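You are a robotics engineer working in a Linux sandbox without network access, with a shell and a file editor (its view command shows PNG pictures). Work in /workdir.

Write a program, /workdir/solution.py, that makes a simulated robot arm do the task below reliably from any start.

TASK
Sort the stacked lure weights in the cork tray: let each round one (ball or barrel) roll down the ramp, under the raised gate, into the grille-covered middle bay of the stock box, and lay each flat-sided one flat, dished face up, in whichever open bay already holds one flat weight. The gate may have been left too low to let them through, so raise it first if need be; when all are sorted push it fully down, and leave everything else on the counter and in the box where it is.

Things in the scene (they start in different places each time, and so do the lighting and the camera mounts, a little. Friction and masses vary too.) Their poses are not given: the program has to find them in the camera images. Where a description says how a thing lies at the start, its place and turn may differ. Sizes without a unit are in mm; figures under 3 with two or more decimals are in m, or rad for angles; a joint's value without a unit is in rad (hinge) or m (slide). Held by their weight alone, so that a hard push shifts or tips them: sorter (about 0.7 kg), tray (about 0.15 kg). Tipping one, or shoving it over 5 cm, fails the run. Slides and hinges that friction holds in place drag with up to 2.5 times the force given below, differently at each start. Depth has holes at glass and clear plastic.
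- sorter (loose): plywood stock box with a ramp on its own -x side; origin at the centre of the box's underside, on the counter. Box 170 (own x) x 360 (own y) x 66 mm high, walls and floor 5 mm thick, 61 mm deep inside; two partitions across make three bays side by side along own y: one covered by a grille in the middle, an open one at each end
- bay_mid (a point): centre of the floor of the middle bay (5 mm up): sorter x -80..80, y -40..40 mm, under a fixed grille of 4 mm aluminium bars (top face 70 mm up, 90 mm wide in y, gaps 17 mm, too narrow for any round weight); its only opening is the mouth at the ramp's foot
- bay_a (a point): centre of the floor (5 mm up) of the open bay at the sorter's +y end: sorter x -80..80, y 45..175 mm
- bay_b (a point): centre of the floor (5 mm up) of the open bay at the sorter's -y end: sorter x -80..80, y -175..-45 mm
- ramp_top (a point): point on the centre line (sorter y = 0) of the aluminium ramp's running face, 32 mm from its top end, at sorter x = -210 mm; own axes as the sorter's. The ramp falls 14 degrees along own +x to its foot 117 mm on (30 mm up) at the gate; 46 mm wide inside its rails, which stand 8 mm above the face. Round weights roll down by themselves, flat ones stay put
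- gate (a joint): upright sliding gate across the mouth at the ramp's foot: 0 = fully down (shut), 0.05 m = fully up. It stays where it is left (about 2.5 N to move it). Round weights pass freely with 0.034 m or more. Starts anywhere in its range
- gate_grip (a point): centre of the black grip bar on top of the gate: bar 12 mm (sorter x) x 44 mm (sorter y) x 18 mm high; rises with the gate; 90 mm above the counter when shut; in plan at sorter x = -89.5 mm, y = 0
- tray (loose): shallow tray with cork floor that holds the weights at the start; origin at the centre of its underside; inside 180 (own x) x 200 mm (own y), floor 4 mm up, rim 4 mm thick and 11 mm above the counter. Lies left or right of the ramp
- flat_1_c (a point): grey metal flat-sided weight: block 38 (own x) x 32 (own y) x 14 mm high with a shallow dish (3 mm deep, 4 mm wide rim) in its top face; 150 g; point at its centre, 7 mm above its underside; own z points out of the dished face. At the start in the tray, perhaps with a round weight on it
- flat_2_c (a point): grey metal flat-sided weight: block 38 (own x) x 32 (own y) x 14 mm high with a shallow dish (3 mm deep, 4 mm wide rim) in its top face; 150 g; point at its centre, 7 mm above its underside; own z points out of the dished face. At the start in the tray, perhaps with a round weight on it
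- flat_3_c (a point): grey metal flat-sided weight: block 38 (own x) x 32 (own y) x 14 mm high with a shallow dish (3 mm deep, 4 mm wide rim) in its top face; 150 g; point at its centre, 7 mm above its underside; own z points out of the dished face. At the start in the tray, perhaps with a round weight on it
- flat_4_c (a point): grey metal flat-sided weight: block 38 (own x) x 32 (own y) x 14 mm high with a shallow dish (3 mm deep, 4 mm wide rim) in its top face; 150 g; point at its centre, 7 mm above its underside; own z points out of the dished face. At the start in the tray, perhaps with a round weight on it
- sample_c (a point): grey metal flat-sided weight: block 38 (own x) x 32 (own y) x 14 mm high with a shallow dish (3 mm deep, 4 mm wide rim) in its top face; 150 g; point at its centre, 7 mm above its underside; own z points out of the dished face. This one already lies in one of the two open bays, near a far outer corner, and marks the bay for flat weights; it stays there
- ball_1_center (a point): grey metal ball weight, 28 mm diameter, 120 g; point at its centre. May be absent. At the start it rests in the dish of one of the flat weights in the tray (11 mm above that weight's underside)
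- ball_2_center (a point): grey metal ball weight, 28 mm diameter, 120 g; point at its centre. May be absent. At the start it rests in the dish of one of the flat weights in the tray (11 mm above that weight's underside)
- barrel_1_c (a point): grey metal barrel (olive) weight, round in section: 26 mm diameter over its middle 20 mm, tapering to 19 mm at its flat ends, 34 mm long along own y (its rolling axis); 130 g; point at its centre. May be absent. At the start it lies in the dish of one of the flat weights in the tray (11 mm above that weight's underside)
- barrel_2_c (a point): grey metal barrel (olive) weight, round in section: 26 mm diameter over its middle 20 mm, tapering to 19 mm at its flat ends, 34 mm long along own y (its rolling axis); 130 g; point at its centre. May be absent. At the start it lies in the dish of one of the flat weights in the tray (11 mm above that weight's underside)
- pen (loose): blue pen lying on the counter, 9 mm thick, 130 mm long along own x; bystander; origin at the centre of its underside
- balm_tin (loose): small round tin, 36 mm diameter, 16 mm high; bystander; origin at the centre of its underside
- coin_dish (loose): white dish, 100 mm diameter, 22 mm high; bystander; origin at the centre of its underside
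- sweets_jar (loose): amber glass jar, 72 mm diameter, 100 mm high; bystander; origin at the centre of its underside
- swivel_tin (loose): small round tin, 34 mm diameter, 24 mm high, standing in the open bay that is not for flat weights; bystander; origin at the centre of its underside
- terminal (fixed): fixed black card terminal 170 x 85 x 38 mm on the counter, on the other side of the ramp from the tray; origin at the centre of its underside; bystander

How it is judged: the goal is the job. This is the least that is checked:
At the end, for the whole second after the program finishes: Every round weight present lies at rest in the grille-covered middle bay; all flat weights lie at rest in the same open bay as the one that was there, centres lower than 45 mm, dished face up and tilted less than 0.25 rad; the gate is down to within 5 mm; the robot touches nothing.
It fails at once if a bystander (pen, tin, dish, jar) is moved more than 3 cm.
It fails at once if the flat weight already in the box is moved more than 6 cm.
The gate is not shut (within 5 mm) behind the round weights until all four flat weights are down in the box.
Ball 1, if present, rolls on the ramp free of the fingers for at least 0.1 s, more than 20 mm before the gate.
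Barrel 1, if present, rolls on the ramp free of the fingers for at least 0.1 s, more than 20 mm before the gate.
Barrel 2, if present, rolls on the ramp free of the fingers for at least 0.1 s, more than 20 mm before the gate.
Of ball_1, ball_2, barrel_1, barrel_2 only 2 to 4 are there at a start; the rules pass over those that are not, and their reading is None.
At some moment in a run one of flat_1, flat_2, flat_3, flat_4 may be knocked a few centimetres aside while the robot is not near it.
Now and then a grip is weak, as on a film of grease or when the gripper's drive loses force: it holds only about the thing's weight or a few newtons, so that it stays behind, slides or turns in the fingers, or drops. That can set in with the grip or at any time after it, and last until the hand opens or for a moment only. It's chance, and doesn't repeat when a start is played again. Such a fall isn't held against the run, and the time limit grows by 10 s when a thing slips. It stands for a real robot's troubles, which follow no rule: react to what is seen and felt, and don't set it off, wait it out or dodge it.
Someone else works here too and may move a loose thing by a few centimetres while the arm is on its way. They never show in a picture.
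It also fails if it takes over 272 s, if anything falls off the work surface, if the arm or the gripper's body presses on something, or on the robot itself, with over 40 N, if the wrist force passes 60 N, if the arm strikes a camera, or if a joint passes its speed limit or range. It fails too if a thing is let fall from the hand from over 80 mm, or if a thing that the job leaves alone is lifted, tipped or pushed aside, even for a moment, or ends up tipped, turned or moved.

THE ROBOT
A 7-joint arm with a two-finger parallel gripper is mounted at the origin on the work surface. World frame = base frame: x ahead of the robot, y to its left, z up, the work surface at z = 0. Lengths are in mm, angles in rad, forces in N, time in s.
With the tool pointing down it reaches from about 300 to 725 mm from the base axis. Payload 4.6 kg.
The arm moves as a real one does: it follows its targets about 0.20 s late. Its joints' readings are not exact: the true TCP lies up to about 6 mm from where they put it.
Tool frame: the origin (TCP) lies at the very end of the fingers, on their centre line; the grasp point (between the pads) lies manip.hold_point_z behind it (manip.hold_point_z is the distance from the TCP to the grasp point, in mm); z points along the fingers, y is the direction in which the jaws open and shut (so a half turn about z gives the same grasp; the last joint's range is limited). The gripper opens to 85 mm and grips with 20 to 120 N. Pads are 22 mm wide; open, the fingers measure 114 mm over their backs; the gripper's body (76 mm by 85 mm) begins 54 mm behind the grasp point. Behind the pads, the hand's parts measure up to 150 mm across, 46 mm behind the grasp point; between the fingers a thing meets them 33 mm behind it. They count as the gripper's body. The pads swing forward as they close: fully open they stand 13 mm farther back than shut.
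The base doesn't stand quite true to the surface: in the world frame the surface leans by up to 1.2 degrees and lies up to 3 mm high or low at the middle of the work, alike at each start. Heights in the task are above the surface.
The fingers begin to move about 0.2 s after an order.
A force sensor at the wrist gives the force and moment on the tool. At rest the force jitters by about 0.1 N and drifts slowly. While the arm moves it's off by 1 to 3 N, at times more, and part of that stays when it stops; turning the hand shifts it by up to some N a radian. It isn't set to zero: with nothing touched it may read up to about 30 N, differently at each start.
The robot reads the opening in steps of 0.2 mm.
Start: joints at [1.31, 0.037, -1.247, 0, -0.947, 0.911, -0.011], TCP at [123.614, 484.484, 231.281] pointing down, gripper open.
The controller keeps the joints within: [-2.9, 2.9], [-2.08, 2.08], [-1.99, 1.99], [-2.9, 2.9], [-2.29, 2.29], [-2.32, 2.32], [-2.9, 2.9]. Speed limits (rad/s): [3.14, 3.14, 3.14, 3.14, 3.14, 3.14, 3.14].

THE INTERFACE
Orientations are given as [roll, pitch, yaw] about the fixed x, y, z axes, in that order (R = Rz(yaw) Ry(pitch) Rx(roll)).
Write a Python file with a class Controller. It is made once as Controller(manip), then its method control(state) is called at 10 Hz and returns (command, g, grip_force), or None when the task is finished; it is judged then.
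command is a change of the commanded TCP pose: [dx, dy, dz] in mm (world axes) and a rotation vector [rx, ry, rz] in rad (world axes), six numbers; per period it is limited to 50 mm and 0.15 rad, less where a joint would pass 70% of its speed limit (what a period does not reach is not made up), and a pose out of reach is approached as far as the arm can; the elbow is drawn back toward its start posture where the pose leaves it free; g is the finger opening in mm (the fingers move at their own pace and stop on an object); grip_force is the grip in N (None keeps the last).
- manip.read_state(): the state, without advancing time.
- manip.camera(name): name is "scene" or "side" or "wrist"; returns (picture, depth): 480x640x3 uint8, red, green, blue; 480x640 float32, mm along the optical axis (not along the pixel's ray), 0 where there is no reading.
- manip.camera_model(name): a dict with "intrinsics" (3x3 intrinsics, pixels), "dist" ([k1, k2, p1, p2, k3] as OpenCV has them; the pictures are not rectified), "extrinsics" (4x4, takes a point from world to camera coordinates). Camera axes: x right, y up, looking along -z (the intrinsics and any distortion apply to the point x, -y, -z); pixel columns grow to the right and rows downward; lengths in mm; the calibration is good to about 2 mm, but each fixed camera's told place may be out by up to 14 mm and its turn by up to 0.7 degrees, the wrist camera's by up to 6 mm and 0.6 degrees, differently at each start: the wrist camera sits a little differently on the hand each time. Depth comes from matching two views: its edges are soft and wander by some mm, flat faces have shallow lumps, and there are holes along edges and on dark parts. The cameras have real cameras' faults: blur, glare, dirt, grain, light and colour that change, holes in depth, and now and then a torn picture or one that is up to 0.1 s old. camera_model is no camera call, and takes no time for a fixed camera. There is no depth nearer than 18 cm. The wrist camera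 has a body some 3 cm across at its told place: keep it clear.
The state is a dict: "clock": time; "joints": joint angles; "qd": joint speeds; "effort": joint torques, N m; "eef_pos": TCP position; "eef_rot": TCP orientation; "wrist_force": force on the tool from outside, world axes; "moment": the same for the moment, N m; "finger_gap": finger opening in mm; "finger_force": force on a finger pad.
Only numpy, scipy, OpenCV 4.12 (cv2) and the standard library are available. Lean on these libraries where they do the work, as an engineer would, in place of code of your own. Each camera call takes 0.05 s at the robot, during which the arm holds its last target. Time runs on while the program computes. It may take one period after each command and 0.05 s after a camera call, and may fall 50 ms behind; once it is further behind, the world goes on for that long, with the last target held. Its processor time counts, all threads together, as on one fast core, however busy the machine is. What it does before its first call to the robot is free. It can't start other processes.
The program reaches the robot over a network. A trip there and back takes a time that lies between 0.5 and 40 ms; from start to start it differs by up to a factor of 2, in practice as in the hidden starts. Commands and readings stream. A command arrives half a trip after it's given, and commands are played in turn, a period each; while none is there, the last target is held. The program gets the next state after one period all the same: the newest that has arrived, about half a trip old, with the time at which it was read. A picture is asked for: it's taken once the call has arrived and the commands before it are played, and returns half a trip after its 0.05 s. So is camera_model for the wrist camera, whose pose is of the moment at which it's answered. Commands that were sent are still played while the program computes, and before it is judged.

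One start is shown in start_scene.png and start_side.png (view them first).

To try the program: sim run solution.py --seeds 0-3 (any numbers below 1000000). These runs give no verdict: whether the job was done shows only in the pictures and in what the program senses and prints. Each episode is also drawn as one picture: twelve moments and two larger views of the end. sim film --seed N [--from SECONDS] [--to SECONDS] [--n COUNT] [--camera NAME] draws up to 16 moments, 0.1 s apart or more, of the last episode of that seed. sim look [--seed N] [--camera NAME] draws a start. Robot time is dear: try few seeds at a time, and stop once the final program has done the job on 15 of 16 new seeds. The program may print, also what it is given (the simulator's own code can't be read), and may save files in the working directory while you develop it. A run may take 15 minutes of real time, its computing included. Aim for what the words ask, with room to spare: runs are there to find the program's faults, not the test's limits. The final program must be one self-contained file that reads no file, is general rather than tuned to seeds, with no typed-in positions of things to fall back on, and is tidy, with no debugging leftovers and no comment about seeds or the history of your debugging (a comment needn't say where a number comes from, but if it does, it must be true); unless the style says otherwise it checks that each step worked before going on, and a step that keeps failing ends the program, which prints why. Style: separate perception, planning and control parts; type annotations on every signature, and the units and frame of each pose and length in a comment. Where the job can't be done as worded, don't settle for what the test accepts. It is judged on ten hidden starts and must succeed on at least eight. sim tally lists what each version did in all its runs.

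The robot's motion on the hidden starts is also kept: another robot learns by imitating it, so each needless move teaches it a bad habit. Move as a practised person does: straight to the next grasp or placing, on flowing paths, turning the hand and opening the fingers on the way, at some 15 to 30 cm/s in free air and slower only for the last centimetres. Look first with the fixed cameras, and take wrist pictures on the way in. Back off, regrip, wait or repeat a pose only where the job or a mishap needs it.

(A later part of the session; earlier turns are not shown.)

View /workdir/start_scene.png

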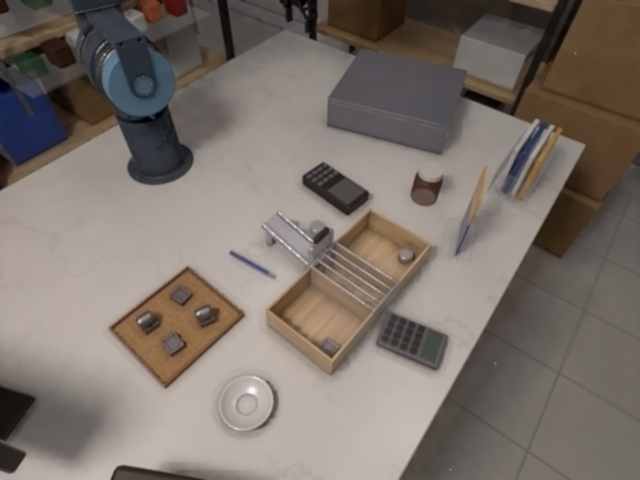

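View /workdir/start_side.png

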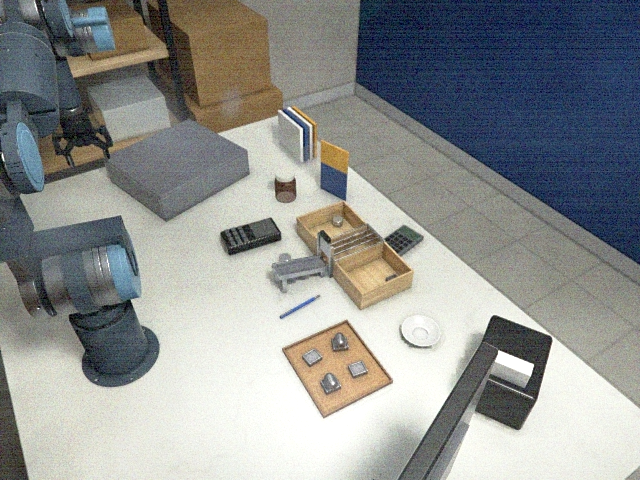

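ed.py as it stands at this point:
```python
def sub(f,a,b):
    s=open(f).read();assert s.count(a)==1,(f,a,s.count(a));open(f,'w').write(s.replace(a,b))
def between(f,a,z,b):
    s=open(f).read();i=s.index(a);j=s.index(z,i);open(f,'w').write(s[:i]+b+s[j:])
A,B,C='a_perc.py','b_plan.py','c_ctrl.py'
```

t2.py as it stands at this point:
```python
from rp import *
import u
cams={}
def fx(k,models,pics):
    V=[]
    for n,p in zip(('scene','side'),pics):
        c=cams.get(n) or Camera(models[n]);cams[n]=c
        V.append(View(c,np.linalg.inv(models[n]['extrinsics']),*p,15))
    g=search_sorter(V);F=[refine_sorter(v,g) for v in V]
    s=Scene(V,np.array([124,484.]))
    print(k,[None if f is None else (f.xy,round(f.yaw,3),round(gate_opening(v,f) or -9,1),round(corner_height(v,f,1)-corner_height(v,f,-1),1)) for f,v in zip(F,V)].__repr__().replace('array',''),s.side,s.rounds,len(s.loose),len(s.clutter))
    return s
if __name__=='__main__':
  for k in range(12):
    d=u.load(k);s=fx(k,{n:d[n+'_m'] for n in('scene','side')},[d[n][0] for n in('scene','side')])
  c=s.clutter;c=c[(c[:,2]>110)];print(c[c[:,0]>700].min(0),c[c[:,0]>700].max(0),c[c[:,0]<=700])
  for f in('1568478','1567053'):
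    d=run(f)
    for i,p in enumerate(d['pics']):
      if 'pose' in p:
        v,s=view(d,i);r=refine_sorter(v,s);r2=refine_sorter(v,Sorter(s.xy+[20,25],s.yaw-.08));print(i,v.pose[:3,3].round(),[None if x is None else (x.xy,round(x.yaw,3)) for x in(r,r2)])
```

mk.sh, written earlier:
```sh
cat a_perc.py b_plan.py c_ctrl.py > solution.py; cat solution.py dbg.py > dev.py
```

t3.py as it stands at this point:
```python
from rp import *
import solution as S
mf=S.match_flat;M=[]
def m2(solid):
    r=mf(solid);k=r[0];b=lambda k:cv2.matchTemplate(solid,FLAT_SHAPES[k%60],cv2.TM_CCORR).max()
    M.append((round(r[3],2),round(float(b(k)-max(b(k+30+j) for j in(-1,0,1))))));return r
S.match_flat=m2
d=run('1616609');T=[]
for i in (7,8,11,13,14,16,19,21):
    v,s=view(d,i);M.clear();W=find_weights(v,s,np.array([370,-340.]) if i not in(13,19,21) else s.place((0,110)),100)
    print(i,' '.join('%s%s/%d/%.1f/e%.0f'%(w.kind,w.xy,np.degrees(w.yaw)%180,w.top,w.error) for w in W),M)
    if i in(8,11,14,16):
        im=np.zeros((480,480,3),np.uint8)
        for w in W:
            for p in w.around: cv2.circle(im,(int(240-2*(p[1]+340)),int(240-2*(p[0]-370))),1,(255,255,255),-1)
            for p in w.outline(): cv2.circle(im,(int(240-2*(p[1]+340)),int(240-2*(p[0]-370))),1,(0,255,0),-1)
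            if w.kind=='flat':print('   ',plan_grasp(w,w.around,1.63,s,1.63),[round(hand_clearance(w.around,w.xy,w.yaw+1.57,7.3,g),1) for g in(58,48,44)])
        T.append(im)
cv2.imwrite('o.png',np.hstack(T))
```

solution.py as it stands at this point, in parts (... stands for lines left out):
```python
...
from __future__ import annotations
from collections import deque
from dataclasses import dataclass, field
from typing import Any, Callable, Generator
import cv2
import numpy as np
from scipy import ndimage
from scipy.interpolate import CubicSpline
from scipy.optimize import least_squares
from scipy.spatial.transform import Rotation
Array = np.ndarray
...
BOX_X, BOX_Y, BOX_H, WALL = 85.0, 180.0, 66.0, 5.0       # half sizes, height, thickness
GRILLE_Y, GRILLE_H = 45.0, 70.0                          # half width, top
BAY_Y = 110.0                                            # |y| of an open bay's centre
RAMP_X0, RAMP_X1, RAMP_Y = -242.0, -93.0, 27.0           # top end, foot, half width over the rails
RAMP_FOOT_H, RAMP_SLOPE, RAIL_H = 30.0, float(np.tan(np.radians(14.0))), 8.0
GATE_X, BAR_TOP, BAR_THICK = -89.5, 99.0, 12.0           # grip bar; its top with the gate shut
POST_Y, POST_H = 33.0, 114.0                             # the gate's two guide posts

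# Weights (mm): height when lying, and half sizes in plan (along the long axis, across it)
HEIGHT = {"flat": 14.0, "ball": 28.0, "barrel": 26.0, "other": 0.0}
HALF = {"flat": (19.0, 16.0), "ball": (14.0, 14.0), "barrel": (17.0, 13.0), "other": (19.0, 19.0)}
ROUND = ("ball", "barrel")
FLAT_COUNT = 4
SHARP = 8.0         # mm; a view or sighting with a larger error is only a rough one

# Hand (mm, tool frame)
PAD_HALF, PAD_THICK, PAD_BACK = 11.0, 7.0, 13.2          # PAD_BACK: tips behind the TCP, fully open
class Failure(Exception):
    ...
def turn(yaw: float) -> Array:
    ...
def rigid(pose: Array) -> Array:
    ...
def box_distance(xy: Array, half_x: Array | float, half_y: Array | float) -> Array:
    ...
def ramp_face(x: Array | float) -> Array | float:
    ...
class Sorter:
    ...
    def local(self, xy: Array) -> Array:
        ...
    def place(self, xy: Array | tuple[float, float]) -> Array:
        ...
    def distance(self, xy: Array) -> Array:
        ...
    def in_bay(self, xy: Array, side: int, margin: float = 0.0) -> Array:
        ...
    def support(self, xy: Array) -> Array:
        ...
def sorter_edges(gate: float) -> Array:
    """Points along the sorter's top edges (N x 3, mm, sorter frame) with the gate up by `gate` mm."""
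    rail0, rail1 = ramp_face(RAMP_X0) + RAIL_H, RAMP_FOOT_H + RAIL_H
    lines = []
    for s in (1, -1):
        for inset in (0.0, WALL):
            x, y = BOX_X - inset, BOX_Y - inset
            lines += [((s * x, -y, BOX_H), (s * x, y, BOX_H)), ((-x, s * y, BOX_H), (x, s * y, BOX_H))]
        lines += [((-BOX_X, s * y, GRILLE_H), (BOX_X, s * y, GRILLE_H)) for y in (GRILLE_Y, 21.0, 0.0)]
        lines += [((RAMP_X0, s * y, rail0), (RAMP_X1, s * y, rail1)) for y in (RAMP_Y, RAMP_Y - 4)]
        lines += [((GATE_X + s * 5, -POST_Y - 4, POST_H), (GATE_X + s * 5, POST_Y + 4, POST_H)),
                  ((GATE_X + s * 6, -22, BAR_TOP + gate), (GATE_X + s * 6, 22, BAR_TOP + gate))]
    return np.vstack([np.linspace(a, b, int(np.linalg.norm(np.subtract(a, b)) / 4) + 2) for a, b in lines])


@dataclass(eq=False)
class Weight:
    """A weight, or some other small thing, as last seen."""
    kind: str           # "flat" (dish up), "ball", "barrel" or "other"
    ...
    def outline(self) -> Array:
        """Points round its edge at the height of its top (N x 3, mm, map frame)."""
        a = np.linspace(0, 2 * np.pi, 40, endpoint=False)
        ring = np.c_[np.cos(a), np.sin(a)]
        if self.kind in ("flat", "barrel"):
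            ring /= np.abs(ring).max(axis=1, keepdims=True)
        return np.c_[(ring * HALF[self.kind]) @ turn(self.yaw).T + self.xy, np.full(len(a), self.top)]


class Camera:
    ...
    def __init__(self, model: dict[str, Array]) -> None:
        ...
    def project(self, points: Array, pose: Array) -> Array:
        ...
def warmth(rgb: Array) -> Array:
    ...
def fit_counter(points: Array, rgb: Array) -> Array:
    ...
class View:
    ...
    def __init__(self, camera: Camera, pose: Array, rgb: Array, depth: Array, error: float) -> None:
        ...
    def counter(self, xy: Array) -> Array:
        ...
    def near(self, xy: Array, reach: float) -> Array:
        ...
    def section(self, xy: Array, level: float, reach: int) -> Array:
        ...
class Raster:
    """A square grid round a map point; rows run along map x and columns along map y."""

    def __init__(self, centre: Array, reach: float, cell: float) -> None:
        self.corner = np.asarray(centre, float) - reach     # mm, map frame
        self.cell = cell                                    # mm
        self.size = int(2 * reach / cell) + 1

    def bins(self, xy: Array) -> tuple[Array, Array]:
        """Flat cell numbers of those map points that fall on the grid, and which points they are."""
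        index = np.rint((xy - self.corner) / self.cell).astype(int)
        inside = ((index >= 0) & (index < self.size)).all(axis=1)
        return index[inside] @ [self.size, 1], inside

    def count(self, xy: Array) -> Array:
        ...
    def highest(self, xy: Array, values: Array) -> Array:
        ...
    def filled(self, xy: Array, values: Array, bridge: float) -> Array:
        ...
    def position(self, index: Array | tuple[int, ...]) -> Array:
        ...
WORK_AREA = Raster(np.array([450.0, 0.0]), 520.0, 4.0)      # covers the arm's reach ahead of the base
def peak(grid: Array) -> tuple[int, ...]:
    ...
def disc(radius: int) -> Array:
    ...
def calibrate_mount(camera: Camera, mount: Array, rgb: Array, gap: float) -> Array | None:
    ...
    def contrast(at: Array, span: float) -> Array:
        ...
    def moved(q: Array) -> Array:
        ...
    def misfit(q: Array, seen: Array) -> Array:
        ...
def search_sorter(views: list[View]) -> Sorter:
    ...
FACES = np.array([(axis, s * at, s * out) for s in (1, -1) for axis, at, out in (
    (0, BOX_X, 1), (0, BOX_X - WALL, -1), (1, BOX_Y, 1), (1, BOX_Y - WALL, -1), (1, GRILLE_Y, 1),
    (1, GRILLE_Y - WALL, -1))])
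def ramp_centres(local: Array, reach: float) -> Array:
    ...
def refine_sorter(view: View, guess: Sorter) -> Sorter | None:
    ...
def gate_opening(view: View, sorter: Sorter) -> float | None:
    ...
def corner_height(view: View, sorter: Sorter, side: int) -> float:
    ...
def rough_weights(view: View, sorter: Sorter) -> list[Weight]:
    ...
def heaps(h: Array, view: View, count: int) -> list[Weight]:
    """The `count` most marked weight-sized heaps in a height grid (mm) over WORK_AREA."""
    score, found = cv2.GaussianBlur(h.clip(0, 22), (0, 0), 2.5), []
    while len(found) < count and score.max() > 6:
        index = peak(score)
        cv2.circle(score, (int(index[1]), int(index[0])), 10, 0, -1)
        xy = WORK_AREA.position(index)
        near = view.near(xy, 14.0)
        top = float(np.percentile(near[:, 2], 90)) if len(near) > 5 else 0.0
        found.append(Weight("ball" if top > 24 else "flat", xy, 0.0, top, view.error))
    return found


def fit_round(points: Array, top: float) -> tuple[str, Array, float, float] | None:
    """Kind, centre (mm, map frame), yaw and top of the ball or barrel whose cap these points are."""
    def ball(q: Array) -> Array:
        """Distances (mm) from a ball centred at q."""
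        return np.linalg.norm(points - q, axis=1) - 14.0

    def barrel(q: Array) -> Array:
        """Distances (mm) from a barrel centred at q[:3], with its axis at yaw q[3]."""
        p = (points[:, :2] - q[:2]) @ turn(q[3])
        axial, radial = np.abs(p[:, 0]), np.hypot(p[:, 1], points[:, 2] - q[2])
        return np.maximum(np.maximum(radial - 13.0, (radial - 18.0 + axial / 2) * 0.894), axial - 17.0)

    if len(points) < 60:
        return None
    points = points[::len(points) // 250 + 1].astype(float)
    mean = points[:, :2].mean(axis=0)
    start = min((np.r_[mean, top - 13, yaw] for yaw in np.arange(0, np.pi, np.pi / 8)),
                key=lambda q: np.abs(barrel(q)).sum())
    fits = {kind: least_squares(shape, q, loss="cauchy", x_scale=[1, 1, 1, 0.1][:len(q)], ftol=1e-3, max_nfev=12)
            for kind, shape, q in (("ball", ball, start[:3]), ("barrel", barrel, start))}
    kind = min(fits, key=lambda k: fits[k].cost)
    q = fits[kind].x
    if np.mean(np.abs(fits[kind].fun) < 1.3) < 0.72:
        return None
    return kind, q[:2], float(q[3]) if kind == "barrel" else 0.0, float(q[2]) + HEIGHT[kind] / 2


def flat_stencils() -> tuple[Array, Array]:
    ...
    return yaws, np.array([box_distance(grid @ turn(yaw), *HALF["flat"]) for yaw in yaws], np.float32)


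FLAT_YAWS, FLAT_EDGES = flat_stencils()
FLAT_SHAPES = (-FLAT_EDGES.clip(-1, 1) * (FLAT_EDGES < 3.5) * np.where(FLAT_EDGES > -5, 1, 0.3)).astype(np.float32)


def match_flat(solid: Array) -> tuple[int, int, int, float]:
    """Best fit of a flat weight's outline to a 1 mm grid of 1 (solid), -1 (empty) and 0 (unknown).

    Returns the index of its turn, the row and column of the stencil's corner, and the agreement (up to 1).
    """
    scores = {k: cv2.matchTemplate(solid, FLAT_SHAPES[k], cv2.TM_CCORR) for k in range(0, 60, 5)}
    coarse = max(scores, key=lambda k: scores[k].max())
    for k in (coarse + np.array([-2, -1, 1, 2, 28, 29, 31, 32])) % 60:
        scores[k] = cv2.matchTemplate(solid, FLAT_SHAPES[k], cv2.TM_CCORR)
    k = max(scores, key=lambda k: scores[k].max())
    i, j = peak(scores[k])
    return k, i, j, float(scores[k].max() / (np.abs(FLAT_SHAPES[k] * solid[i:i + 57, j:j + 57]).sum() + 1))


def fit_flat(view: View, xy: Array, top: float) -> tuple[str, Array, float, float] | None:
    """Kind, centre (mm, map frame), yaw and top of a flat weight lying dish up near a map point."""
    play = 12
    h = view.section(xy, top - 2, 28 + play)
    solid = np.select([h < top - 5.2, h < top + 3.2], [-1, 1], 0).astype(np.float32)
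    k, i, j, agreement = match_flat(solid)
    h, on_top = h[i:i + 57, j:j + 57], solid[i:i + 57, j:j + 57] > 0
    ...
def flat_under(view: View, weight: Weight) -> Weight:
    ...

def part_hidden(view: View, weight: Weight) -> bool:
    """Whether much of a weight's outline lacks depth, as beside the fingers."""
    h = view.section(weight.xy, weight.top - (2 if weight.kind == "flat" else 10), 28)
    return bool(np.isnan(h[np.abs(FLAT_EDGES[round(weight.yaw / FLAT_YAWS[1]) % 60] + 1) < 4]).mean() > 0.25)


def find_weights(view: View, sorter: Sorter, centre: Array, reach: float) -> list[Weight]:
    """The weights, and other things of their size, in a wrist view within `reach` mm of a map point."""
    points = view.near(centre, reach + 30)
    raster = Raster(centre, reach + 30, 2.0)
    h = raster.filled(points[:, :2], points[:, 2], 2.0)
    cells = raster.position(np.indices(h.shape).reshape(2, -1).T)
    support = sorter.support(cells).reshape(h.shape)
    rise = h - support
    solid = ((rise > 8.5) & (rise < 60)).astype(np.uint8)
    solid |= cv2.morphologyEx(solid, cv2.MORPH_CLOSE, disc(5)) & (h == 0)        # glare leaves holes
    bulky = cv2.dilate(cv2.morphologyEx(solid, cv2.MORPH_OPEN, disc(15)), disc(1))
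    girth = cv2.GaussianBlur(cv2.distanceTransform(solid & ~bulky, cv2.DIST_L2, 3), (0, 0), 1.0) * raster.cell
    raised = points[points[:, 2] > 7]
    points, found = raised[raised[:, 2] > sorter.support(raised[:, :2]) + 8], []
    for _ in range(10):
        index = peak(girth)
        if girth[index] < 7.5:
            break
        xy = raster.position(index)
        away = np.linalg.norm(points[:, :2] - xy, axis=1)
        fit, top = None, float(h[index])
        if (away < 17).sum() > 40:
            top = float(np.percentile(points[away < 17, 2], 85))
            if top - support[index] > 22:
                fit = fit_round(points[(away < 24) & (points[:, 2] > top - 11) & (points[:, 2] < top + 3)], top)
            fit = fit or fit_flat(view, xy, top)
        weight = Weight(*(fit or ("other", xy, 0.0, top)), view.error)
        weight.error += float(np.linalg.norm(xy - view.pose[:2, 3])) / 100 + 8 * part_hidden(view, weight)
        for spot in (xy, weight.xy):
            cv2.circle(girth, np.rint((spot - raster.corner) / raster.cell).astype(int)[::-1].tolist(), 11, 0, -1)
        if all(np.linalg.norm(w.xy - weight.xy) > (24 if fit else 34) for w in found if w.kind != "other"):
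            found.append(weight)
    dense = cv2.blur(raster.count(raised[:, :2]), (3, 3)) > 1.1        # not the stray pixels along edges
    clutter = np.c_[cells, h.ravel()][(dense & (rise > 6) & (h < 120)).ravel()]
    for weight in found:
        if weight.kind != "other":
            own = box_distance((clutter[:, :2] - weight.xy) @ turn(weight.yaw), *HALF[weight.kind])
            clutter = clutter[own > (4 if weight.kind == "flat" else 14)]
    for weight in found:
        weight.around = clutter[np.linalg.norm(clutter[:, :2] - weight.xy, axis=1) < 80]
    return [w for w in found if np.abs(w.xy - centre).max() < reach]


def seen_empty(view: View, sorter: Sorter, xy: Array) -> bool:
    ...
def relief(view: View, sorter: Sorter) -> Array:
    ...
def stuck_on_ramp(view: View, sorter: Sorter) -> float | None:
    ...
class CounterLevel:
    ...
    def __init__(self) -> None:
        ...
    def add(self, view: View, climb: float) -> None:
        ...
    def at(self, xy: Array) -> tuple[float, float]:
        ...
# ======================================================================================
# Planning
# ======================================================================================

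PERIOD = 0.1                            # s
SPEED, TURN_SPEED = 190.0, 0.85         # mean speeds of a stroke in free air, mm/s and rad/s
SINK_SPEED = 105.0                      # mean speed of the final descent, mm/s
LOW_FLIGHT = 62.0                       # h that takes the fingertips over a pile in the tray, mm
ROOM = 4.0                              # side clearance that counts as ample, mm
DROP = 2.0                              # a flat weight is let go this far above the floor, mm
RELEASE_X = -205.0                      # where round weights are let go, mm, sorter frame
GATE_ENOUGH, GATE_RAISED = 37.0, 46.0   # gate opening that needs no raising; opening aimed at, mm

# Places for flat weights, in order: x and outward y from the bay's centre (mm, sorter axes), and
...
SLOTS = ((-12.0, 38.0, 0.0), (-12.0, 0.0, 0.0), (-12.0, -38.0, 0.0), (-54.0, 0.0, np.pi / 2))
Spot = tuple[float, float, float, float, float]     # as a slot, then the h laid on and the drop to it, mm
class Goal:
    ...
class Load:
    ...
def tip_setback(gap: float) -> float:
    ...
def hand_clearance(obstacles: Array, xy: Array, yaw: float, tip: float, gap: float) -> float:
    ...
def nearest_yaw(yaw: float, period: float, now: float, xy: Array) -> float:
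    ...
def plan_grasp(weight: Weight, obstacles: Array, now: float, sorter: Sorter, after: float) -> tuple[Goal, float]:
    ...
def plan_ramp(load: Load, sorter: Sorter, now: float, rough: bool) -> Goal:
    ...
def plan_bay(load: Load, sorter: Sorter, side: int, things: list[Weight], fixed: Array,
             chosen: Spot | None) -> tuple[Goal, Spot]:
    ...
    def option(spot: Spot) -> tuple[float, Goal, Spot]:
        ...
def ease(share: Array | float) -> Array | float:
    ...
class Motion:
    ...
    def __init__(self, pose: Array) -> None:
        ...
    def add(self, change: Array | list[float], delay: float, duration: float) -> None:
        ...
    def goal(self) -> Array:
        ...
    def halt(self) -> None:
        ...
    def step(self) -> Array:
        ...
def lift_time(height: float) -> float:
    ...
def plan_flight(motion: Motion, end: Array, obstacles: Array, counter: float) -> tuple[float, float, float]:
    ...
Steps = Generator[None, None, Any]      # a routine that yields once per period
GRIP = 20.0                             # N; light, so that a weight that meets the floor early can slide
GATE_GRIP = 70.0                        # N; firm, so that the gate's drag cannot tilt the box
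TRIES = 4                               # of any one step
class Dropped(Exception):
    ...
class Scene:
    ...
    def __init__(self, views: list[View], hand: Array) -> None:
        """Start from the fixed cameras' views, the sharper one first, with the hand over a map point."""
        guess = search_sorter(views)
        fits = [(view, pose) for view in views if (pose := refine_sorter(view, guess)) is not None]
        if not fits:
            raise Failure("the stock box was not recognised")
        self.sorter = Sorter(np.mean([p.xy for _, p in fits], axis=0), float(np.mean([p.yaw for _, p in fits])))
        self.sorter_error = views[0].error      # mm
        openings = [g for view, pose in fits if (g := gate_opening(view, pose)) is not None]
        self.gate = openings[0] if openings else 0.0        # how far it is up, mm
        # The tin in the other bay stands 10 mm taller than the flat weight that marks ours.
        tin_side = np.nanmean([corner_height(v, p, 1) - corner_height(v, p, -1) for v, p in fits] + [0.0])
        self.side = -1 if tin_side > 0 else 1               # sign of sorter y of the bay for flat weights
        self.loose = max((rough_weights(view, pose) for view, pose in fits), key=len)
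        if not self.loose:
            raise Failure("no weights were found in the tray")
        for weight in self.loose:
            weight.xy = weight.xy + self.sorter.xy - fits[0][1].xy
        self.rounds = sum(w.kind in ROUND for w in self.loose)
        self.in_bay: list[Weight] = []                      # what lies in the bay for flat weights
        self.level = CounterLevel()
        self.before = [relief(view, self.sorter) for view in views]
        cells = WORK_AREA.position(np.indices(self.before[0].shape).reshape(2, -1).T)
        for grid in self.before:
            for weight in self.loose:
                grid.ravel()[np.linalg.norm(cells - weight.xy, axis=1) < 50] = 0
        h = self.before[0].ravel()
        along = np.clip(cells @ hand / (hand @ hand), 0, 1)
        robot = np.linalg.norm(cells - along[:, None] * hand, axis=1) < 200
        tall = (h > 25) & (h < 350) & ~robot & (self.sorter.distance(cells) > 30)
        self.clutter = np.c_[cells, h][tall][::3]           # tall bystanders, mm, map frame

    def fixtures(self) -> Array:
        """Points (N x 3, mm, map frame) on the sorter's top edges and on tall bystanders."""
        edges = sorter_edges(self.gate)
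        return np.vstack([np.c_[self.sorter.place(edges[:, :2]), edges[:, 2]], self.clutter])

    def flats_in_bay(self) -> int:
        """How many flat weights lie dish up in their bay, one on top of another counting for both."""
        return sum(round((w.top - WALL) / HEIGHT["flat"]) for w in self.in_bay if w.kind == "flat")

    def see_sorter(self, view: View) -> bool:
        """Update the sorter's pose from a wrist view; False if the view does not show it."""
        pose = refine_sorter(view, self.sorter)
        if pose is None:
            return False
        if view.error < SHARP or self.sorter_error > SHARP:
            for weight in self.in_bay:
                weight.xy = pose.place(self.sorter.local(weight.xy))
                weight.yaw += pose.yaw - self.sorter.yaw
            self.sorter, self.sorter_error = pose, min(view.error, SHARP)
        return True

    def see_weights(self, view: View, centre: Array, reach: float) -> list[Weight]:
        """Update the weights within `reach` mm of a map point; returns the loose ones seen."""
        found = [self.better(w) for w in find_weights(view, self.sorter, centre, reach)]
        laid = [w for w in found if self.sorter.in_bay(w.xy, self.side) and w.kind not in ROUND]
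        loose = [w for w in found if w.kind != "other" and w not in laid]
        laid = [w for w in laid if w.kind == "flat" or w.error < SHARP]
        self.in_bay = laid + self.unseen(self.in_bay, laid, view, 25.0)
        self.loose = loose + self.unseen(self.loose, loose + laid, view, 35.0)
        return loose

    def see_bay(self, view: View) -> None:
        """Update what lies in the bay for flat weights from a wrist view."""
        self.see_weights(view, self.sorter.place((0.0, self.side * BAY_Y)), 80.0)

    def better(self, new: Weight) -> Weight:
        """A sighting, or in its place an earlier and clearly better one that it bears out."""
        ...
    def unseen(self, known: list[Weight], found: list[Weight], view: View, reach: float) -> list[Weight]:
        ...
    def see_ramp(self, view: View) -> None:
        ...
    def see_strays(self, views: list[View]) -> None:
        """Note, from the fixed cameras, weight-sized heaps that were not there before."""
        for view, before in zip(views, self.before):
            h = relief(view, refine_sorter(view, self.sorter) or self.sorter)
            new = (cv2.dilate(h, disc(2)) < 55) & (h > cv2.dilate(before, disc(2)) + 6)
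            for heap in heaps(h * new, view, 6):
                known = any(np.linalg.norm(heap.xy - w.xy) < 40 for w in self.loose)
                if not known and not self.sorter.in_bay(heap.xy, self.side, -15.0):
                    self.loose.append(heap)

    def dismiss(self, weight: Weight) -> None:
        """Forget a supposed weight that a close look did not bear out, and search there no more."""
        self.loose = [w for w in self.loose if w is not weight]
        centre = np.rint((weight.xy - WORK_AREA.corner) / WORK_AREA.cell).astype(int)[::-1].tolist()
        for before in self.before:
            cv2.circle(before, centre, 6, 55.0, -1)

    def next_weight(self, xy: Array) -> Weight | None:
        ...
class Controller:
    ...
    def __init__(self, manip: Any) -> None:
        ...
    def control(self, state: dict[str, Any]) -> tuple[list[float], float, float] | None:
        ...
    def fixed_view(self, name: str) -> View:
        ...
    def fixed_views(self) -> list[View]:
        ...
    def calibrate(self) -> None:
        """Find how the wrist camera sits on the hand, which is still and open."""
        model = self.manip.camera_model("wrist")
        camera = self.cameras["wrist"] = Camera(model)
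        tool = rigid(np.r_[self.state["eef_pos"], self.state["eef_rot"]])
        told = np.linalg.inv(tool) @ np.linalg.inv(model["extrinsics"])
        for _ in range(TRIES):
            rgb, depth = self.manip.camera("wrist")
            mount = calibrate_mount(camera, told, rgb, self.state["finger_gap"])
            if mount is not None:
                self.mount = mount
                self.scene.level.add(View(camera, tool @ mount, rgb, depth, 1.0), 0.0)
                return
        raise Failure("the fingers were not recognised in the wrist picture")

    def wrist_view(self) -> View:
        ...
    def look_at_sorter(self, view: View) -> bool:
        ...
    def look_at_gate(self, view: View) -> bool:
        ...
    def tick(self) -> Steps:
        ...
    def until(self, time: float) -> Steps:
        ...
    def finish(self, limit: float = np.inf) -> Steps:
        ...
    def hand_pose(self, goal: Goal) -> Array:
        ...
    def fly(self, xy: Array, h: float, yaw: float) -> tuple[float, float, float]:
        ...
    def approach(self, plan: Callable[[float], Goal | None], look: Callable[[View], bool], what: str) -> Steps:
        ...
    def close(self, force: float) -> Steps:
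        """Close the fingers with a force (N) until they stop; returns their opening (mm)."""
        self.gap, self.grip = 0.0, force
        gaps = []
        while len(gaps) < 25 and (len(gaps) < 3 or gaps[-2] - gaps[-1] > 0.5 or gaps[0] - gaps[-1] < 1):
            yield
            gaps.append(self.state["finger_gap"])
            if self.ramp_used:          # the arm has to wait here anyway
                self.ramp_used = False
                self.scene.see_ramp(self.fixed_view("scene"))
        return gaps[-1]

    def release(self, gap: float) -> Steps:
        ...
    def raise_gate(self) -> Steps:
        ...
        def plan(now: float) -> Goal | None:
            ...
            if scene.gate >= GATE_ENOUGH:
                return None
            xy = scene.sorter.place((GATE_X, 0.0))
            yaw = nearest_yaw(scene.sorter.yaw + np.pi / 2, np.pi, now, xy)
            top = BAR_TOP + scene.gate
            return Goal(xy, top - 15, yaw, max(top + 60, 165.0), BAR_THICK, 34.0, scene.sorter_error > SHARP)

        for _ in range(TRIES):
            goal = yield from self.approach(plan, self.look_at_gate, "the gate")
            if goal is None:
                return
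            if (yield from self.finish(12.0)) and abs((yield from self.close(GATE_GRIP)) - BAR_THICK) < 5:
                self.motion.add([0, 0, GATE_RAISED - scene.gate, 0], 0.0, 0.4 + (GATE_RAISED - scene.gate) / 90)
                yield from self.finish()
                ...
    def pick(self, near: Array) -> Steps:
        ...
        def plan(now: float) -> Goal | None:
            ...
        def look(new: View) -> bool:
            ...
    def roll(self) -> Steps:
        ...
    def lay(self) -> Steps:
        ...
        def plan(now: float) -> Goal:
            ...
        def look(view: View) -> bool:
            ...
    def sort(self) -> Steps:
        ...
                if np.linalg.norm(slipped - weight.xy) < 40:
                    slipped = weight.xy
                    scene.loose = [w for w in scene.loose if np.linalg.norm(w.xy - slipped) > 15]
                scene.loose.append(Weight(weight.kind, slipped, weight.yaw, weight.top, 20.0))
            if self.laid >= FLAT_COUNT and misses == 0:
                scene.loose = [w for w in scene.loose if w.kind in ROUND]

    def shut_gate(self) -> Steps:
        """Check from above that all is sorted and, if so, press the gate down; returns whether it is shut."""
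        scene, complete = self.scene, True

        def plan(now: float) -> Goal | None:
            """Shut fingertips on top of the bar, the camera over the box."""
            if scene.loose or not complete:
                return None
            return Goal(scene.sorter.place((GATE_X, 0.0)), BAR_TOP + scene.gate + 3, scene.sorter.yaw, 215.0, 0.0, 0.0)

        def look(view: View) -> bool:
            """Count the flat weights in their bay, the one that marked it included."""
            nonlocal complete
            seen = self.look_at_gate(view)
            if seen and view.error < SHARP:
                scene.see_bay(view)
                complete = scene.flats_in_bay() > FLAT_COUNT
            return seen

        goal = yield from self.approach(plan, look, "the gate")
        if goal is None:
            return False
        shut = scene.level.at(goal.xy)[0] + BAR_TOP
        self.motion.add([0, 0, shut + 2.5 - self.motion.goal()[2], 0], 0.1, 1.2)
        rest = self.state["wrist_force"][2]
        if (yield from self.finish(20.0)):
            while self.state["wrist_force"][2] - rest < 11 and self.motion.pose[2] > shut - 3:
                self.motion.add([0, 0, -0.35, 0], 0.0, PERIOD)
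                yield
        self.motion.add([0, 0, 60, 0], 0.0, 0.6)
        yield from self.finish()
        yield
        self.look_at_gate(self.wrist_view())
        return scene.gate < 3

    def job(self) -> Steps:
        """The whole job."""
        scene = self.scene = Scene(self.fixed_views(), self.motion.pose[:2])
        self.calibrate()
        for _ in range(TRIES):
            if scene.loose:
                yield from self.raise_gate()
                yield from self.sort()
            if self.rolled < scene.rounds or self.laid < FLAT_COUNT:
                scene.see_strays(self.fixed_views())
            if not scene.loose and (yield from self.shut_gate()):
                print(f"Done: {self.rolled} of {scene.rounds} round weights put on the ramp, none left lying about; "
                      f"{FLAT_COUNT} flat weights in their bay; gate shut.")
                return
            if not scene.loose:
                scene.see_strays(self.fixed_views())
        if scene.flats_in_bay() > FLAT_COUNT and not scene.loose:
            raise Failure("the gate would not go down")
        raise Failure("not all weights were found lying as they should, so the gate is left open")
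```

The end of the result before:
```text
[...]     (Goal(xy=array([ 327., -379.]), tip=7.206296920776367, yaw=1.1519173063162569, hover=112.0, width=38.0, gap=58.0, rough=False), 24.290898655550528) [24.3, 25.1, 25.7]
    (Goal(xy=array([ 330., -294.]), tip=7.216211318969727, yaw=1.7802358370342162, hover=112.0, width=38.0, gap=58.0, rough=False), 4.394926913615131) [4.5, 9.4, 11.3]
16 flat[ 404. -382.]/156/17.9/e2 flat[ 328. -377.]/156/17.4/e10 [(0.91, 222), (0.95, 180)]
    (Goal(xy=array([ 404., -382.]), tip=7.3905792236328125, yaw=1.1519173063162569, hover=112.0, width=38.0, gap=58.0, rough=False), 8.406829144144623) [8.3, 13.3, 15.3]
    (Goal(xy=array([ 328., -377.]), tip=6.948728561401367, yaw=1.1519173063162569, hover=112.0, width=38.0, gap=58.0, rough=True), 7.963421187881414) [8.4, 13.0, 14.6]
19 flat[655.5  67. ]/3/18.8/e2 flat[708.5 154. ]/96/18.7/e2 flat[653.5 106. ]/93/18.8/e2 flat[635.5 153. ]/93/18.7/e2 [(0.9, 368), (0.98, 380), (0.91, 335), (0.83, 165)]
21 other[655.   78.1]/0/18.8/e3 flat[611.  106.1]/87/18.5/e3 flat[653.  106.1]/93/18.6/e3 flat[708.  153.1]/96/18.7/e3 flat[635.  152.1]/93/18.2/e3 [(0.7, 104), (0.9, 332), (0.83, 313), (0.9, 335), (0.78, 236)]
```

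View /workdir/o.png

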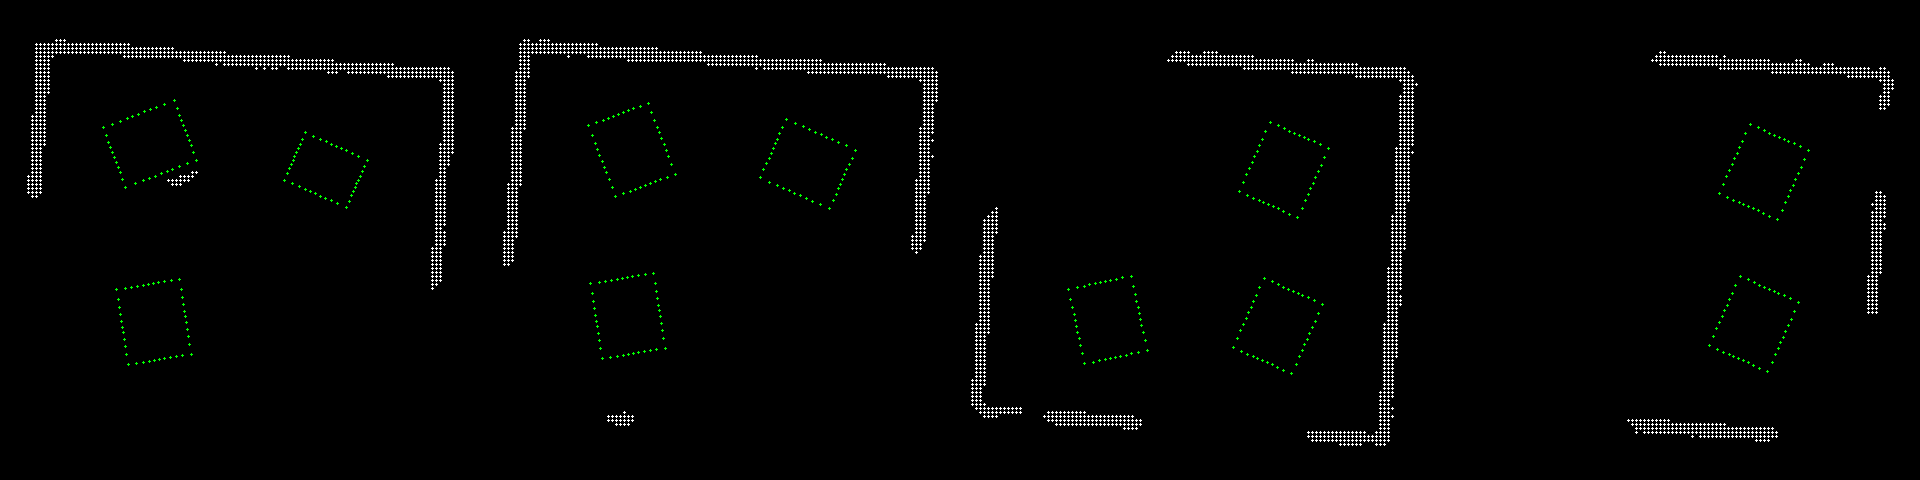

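```bash
cd /workdir; python3 - <<'E'
from ed import *
between(A,'def match_flat','def find_weights','''def match_flat(solid: Array) -> tuple[int, int, int, bool]:
    """Best fit of a flat weight's outline to a 1 mm grid of 1 (solid), -1 (empty) and 0 (unknown).

    Returns the index of its turn, the row and column of the stencil's corner, and whether it fits
    clearly better than with a quarter turn.
    """
    scores = {k: cv2.matchTemplate(solid, FLAT_SHAPES[k], cv2.TM_CCORR) for k in range(0, 60, 5)}
    coarse = max(scores, key=lambda k: scores[k].max())
    for k in (coarse + np.array([-2, -1, 1, 2, 28, 29, 31, 32])) % 60:
        scores[k] = cv2.matchTemplate(solid, FLAT_SHAPES[k], cv2.TM_CCORR)
    k = max(scores, key=lambda k: scores[k].max())
    rival = max(score.max() for other, score in scores.items() if 20 < abs(other - k) < 40)
    return k, *peak(scores[k]), bool(scores[k].max() - rival > 60)


def fit_flat(view: View, xy: Array, top: float) -> Weight | None:
    """The flat weight that lies near a map point with its top at h = top (mm), if it is one."""
    play = 14
    h = view.section(xy, top - 2, 28 + play)
    solid = np.select([h < top - 5.2, h < top + 3.2], [-1, 1], 0).astype(np.float32)
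    k, i, j, clear = match_flat(solid)
    h, solid, edge = h[i:i + 57, j:j + 57], solid[i:i + 57, j:j + 57], FLAT_EDGES[k]
    inner, outer = solid[(edge < -1) & (solid != 0)], solid[(edge > 1) & (edge < 4) & (solid != 0)]
    rim, dish = h[(np.abs(edge + 2) < 1.3) & (solid > 0)], h[(edge < -7) & (solid > 0)]
    if len(rim) < 60 or len(outer) < 60 or np.mean(inner > 0) < 0.9 or np.mean(outer < 0) < 0.45:
        return None
    dished = len(dish) < 30 or np.percentile(rim, 70) - np.median(dish) > 1.6
    return Weight("flat" if dished else "overturned", xy + [i - play, j - play], float(FLAT_YAWS[k]),
                  float(np.median(rim)), 0.0 if clear else SHARP)


def flat_under(view: View, weight: Weight) -> Weight:
    """The flat weight on which a round one sits, from its corners that stick out."""
    play, top = 4, weight.top - HEIGHT[weight.kind] + 3
    h = view.section(weight.xy, top - 2, 28 + play)
    k, i, j, clear = match_flat(np.select([h < top - 5.5, h < top + 3], [-1, 1], 0).astype(np.float32))
    if weight.kind == "barrel":         # it lies across the dish
        return Weight("flat", weight.xy, weight.yaw + np.pi / 2, top, 4.0)
    return Weight("flat", weight.xy + [i - play, j - play], float(FLAT_YAWS[k]), top, 5.0 if clear else SHARP + 2)


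def part_hidden(view: View, weight: Weight) -> bool:
    """Whether much of a weight's outline lacks depth, as beside the fingers."""
    h = view.section(weight.xy, weight.top - (10 if weight.kind in ROUND else 2), 28)
    return bool(np.isnan(h[np.abs(FLAT_EDGES[round(weight.yaw / FLAT_YAWS[1]) % 60] + 1) < 4]).mean() > 0.25)


''')
sub(A,'''    play, top = 4, weight.top - HEIGHT[weight.kind] + 3
    h = view.section(weight.xy, top - 2, 28 + play)
    k, i, j, clear = match_flat(np.select([h < top - 5.5, h < top + 3], [-1, 1], 0).astype(np.float32))
    if weight.kind == "barrel":         # it lies across the dish
        return Weight("flat", weight.xy, weight.yaw + np.pi / 2, top, 4.0)
''','''    play, top = 4, weight.top - HEIGHT[weight.kind] + 3
    if weight.kind == "barrel":         # it lies across the dish
        return Weight("flat", weight.xy, weight.yaw + np.pi / 2, top, 4.0)
    h = view.section(weight.xy, top - 2, 28 + play)
    k, i, j, clear = match_flat(np.select([h < top - 5.5, h < top + 3], [-1, 1], 0).astype(np.float32))
''')
sub(A,'''top: float) -> tuple[str, Array, float, float] | None:
    """Kind, centre (mm, map frame), yaw and top of the ball or barrel whose cap these points are."""''','''top: float) -> Weight | None:
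    """The ball or barrel whose cap these points (mm, map frame) are, its top near h = top; None if neither."""''')
sub(A,'''return kind, q[:2], float(q[3]) if kind == "barrel" else 0.0, float(q[2]) + HEIGHT[kind] / 2''','''return Weight(kind, q[:2], float(q[3]) if kind == "barrel" else 0.0, float(q[2]) + HEIGHT[kind] / 2, 0.0)''')
sub(A,'''        weight = Weight(*(fit or ("other", xy, 0.0, top)), view.error)
        weight.error += float(np.linalg.norm(xy - view.pose[:2, 3])) / 100 + 8 * part_hidden(view, weight)
''','''        weight = fit or Weight("other", xy, 0.0, top, 0.0)
        weight.error = max(weight.error, SHARP * part_hidden(view, weight))
        weight.error += view.error + float(np.linalg.norm(xy - view.pose[:2, 3])) / 100
''')
sub(A,'''        if all(np.linalg.norm(w.xy - weight.xy) > (24 if fit else 34) for w in found if w.kind != "other"):''','''        if top > 8 and all(np.linalg.norm(w.xy - weight.xy) > (24 if fit else 34) for w in found if w.kind != "other"):''')
sub(A,'''clutter[own > (4 if weight.kind == "flat" else 14)]''','''clutter[own > (14 if weight.kind in ROUND else 4)]''')
sub(A,'''HEIGHT = {"flat": 14.0, "ball": 28.0, "barrel": 26.0, "other": 0.0}
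HALF = {"flat": (19.0, 16.0), "ball": (14.0, 14.0), "barrel": (17.0, 13.0), "other": (19.0, 19.0)}''','''HEIGHT = {"flat": 14.0, "ball": 28.0, "barrel": 26.0}
HALF = {"flat": (19.0, 16.0), "overturned": (19.0, 16.0), "ball": (14.0, 14.0), "barrel": (17.0, 13.0),
        "other": (19.0, 19.0)}''')
sub(A,'''"flat" (dish up), "ball", "barrel" or "other"''','''"flat" (dish up), "overturned" (dish down), "ball", "barrel" or "other"''')
sub(A,'''if self.kind in ("flat", "barrel"):''','''if self.kind not in ("ball", "other"):''')
sub(C,'''        loose = [w for w in found if w.kind != "other" and w not in laid]
        laid = [w for w in laid if w.kind == "flat" or w.error < SHARP]
''','''        loose = [w for w in found if w.kind in HEIGHT and w not in laid and self.may_take(w.xy)]
        laid = [w for w in laid if w.kind == "flat" or w.error < SHARP]
''')
sub(C,'''    def see_bay(''','''    def may_take(self, xy: Array) -> bool:
        """Whether a map point is within reach and no bystander stood there at the start."""
        if not REACH[0] < np.linalg.norm(xy) < REACH[1] or xy[0] < 0:
            return False
        i, j = WORK_AREA.cell_of(xy)
        return all(np.median(before[max(i - 3, 0):i + 4, max(j - 3, 0):j + 4]) < 11 for before in self.before[:1])

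    def see_bay(''')
sub(C,'''        if not REACH[0] < np.linalg.norm(xy) < REACH[1] or xy[0] < 0:
            return False
        i, j = WORK_AREA.cell_of(xy)
        return all(np.median(before[max(i - 3, 0):i + 4, max(j - 3, 0):j + 4]) < 11 for before in self.before[:1])
''','''        i, j = WORK_AREA.cell_of(xy)
        patch = self.before[0][max(i - 3, 0):i + 4, max(j - 3, 0):j + 4]
        return REACH[0] < np.linalg.norm(xy) < REACH[1] and (patch.size == 0 or np.median(patch) < 11)
''')
sub(B,"LOW_FLIGHT = 62.0 ","REACH = (270.0, 765.0)                  # from the base axis, low over the counter, mm\nLOW_FLIGHT = 62.0 ")
sub(A,'''    def bins(self''','''    def cell_of(self, xy: Array) -> Array:
        """Row and column of map points (mm)."""
        return np.rint((xy - self.corner) / self.cell).astype(int)

    def blot(self, grid: Array, xy: Array, radius: float, value: float) -> None:
        """Set the cells of a grid within `radius` mm of a map point to a value."""
        cv2.circle(grid, self.cell_of(xy)[::-1].tolist(), round(radius / self.cell), value, -1)

    def bins(self''')
sub(A,"        index = np.rint((xy - self.corner) / self.cell).astype(int)\n","        index = self.cell_of(xy)\n")
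sub(A,"cv2.circle(girth, np.rint((spot - raster.corner) / raster.cell).astype(int)[::-1].tolist(), 11, 0, -1)","raster.blot(girth, spot, 22.0, 0.0)")
sub(A,'''        index = peak(score)
        cv2.circle(score, (int(index[1]), int(index[0])), 10, 0, -1)
        xy = WORK_AREA.position(index)
''','''        xy = WORK_AREA.position(peak(score))
        WORK_AREA.blot(score, xy, 40.0, 0.0)
''')
sub(C,'''        centre = np.rint((weight.xy - WORK_AREA.corner) / WORK_AREA.cell).astype(int)[::-1].tolist()
        for before in self.before:
            cv2.circle(before, centre, 6, 55.0, -1)
''','''        self.dismissed.append(weight.xy)
''')
sub(C,"        self.level = CounterLevel()\n","        self.dismissed: list[Array] = []                    # map points where a weight was sought in vain\n        self.level = CounterLevel()\n")
sub(C,"grid.ravel()[np.linalg.norm(cells - weight.xy, axis=1) < 50] = 0","WORK_AREA.blot(grid, weight.xy, 50.0, 0.0)")
between(C,"            h = relief(view, refine_sorter(view, self.sorter) or self.sorter)","    def dismiss(",'''            h = relief(view, refine_sorter(view, self.sorter) or self.sorter)
            new = (cv2.dilate(h, disc(2)) < 55) & (h > cv2.dilate(before, disc(1)) + 7)
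            for heap in heaps(h * cv2.morphologyEx(new.astype(np.uint8), cv2.MORPH_OPEN, disc(2)), view, 8):
                known = any(np.linalg.norm(heap.xy - xy) < 40 for xy in [w.xy for w in self.loose] + self.dismissed)
                if not known and self.may_take(heap.xy) and not self.sorter.in_bay(heap.xy, self.side, -15.0):
                    self.loose.append(heap)

''')
between(C,"    def flats_in_bay","    def see_sorter",'''    def flats_in_bay(self) -> int:
        """How many flat weights lie in their bay; one on top of another counts for both."""
        layers = [(w.top - WALL) / HEIGHT["flat"] for w in self.in_bay]
        return sum(round(n) for w, n in zip(self.in_bay, layers)
                   if w.kind == "flat" or w.kind == "other" and abs(n - 1) < 0.2)

''')
sub(C,'''        return gaps[-1]
''','''        if np.linalg.norm(self.state["eef_pos"] - self.motion.pose[:3]) > 5:    # an order was out of reach
            self.motion.pose[:3] = self.state["eef_pos"]
        return gaps[-1]
''')
sub(C,'''    def shut_gate(self) -> Steps:
        """Check from above that all is sorted and, if so, press the gate down; returns whether it is shut."""''','''    def shut_gate(self, recount: bool) -> Steps:
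        """Check from above that all is sorted and, if so, press the gate down; returns whether it is shut.

        On a recount it is enough that all the flat weights were let go in the bay.
        """''')
sub(C,"complete = scene.flats_in_bay() > FLAT_COUNT\n","complete = scene.flats_in_bay() > FLAT_COUNT or recount and self.laid >= FLAT_COUNT\n")
between(C,"        for _ in range(TRIES):\n            if scene.loose:","        if scene.flats_in_bay() > FLAT_COUNT and not",'''        for attempt in range(TRIES):
            if scene.loose:
                yield from self.raise_gate()
                yield from self.sort()
            if self.rolled < scene.rounds or self.laid < FLAT_COUNT:
                scene.see_strays(self.fixed_views())
            if not scene.loose and (yield from self.shut_gate(attempt > 0)):
                print(f"Gate shut. {self.rolled} of {scene.rounds} round weights were let go on the ramp; "
                      f"{scene.flats_in_bay() - 1} of {FLAT_COUNT} flat weights were counted in their bay.")
                return
''')
E
sh mk.sh; sed -i 's/M.append((round(r\[3\],2),/M.append((r[3],/' t3.py; python3 t3.py | grep -v Goal;  python3 - <<'E'
from t2 import *
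d=run('1616609');s=fx(0,d['models'],[raw(d,0),raw(d,1)]);V=[View(cams[n],np.linalg.inv(d['models'][n]['extrinsics']),*raw(d,i),15) for n,i in(('scene',22),('side',23))]
s.loose=[];s.sorter=Sorter(np.array([671.5,.3]),.062);s.see_strays(V);print(s.loose)
V=[View(cams[n],np.linalg.inv(d['models'][n]['extrinsics']),*raw(d,i),15) for n,i in(('scene',9),)]
s.see_strays(V);print([(w.kind,w.xy) for w in s.loose])
E
sim run dev.py --seeds 2-5
```

```text
7 barrel[ 404.6 -382.8]/66/40.6/e13 flat[ 415. -297.]/21/17.7/e13 flat[ 335. -295.]/102/16.7/e22 flat[ 329. -381.]/156/17.3/e22 [(True, 227), (False, 21), (False, 16)]
8 barrel[ 405.  -382.9]/66/40.6/e2 flat[ 418. -295.]/111/16.9/e10 flat[ 329. -297.]/9/17.0/e11 [(False, 11), (False, 10)]
11 flat[ 415. -296.]/21/17.9/e2 flat[ 332. -294.]/9/16.9/e3 flat[ 408. -384.]/66/16.5/e11 [(True, 265), (True, 219), (True, 216)]
13 flat[708. 152.]/99/18.7/e11 [(False, 33)]
14 flat[ 405. -382.]/156/17.5/e2 flat[ 327. -379.]/156/17.7/e2 flat[ 330. -294.]/12/17.7/e2 [(True, 237), (True, 78), (True, 320)]
16 flat[ 404. -382.]/156/17.9/e2 flat[ 328. -377.]/156/17.4/e10 [(True, 222), (True, 180)]
19 flat[655.5  67. ]/3/18.8/e2 flat[708.5 154. ]/96/18.7/e2 flat[653.5 106. ]/93/18.8/e2 flat[635.5 153. ]/93/18.7/e2 [(True, 368), (True, 380), (True, 335), (True, 165)]
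21 flat[655.   76.1]/3/18.1/e3 flat[611.  106.1]/87/18.5/e3 flat[653.  106.1]/93/18.6/e3 flat[708.  153.1]/96/18.7/e3 flat[635.  152.1]/93/18.2/e3 [(True, 104), (True, 332), (True, 313), (True, 335), (True, 236)]
0 [(([676.5,   0.6]), 0.064, 41.6, -11.9), (([673.7,  -8.6]), 0.061, 38.9, -6.7)] 1 2 4 807
[Weight(kind='flat', xy=array([ 394., -312.]), yaw=0.0, top=9.518964767456055, error=15, around=array([], shape=(0, 3), dtype=float64))]
[('flat', array([ 394., -312.])), ('ball', array([ 586., -104.]))]
seed 2: ran (63.06 s, 1.13 s of it while the program computed)
  peaks (forces smoothed over 0.04 s; joint_speed as a share of its limit): {'wrist_N': 24.32, 'joint_speed': 0.52}; upsets: ['flat_4 knocked at 53.3 s']
  printed:
    Gate shut. 4 of 4 round weights were let go on the ramp; 4 of 4 flat weights were counted in their bay.
    LOG data/r1646526.pkl
seed 3: ran (70.81 s, 1.18 s of it while the program computed)
  peaks (forces smoothed over 0.04 s; joint_speed as a share of its limit): {'wrist_N': 22.08, 'joint_speed': 0.53}; upsets: ['flat_4 knocked at 33.3 s']
  printed:
    A flat weight slipped from the fingers; looking for it.
    Gate shut. 3 of 3 round weights were let go on the ramp; 4 of 4 flat weights were counted in their bay.
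    LOG data/r1648491.pkl
seed 4: ran (47.55 s, 0.82 s of it while the program computed)
  peaks (forces smoothed over 0.04 s; joint_speed as a share of its limit): {'wrist_N': 22.86, 'joint_speed': 0.34}
  printed:
    Gate shut. 2 of 2 round weights were let go on the ramp; 4 of 4 flat weights were counted in their bay.
    LOG data/r1644029.pkl
seed 5: ran (51.23 s, 0.99 s of it while the program computed)
  peaks (forces smoothed over 0.04 s; joint_speed as a share of its limit): {'wrist_N': 22.46, 'joint_speed': 0.53}
  printed:
    Gate shut. 2 of 2 round weights were let go on the ramp; 4 of 4 flat weights were counted in their bay.
    LOG data/r1644273.pkl
seed 2 drawn, picture: /workdir/pics/film_27_2.png
seed 3 drawn, picture: /workdir/pics/film_27_3.png
seed 4 drawn, picture: /workdir/pics/film_27_4.png
seed 5 drawn, picture: /workdir/pics/film_27_5.png
4 run
```

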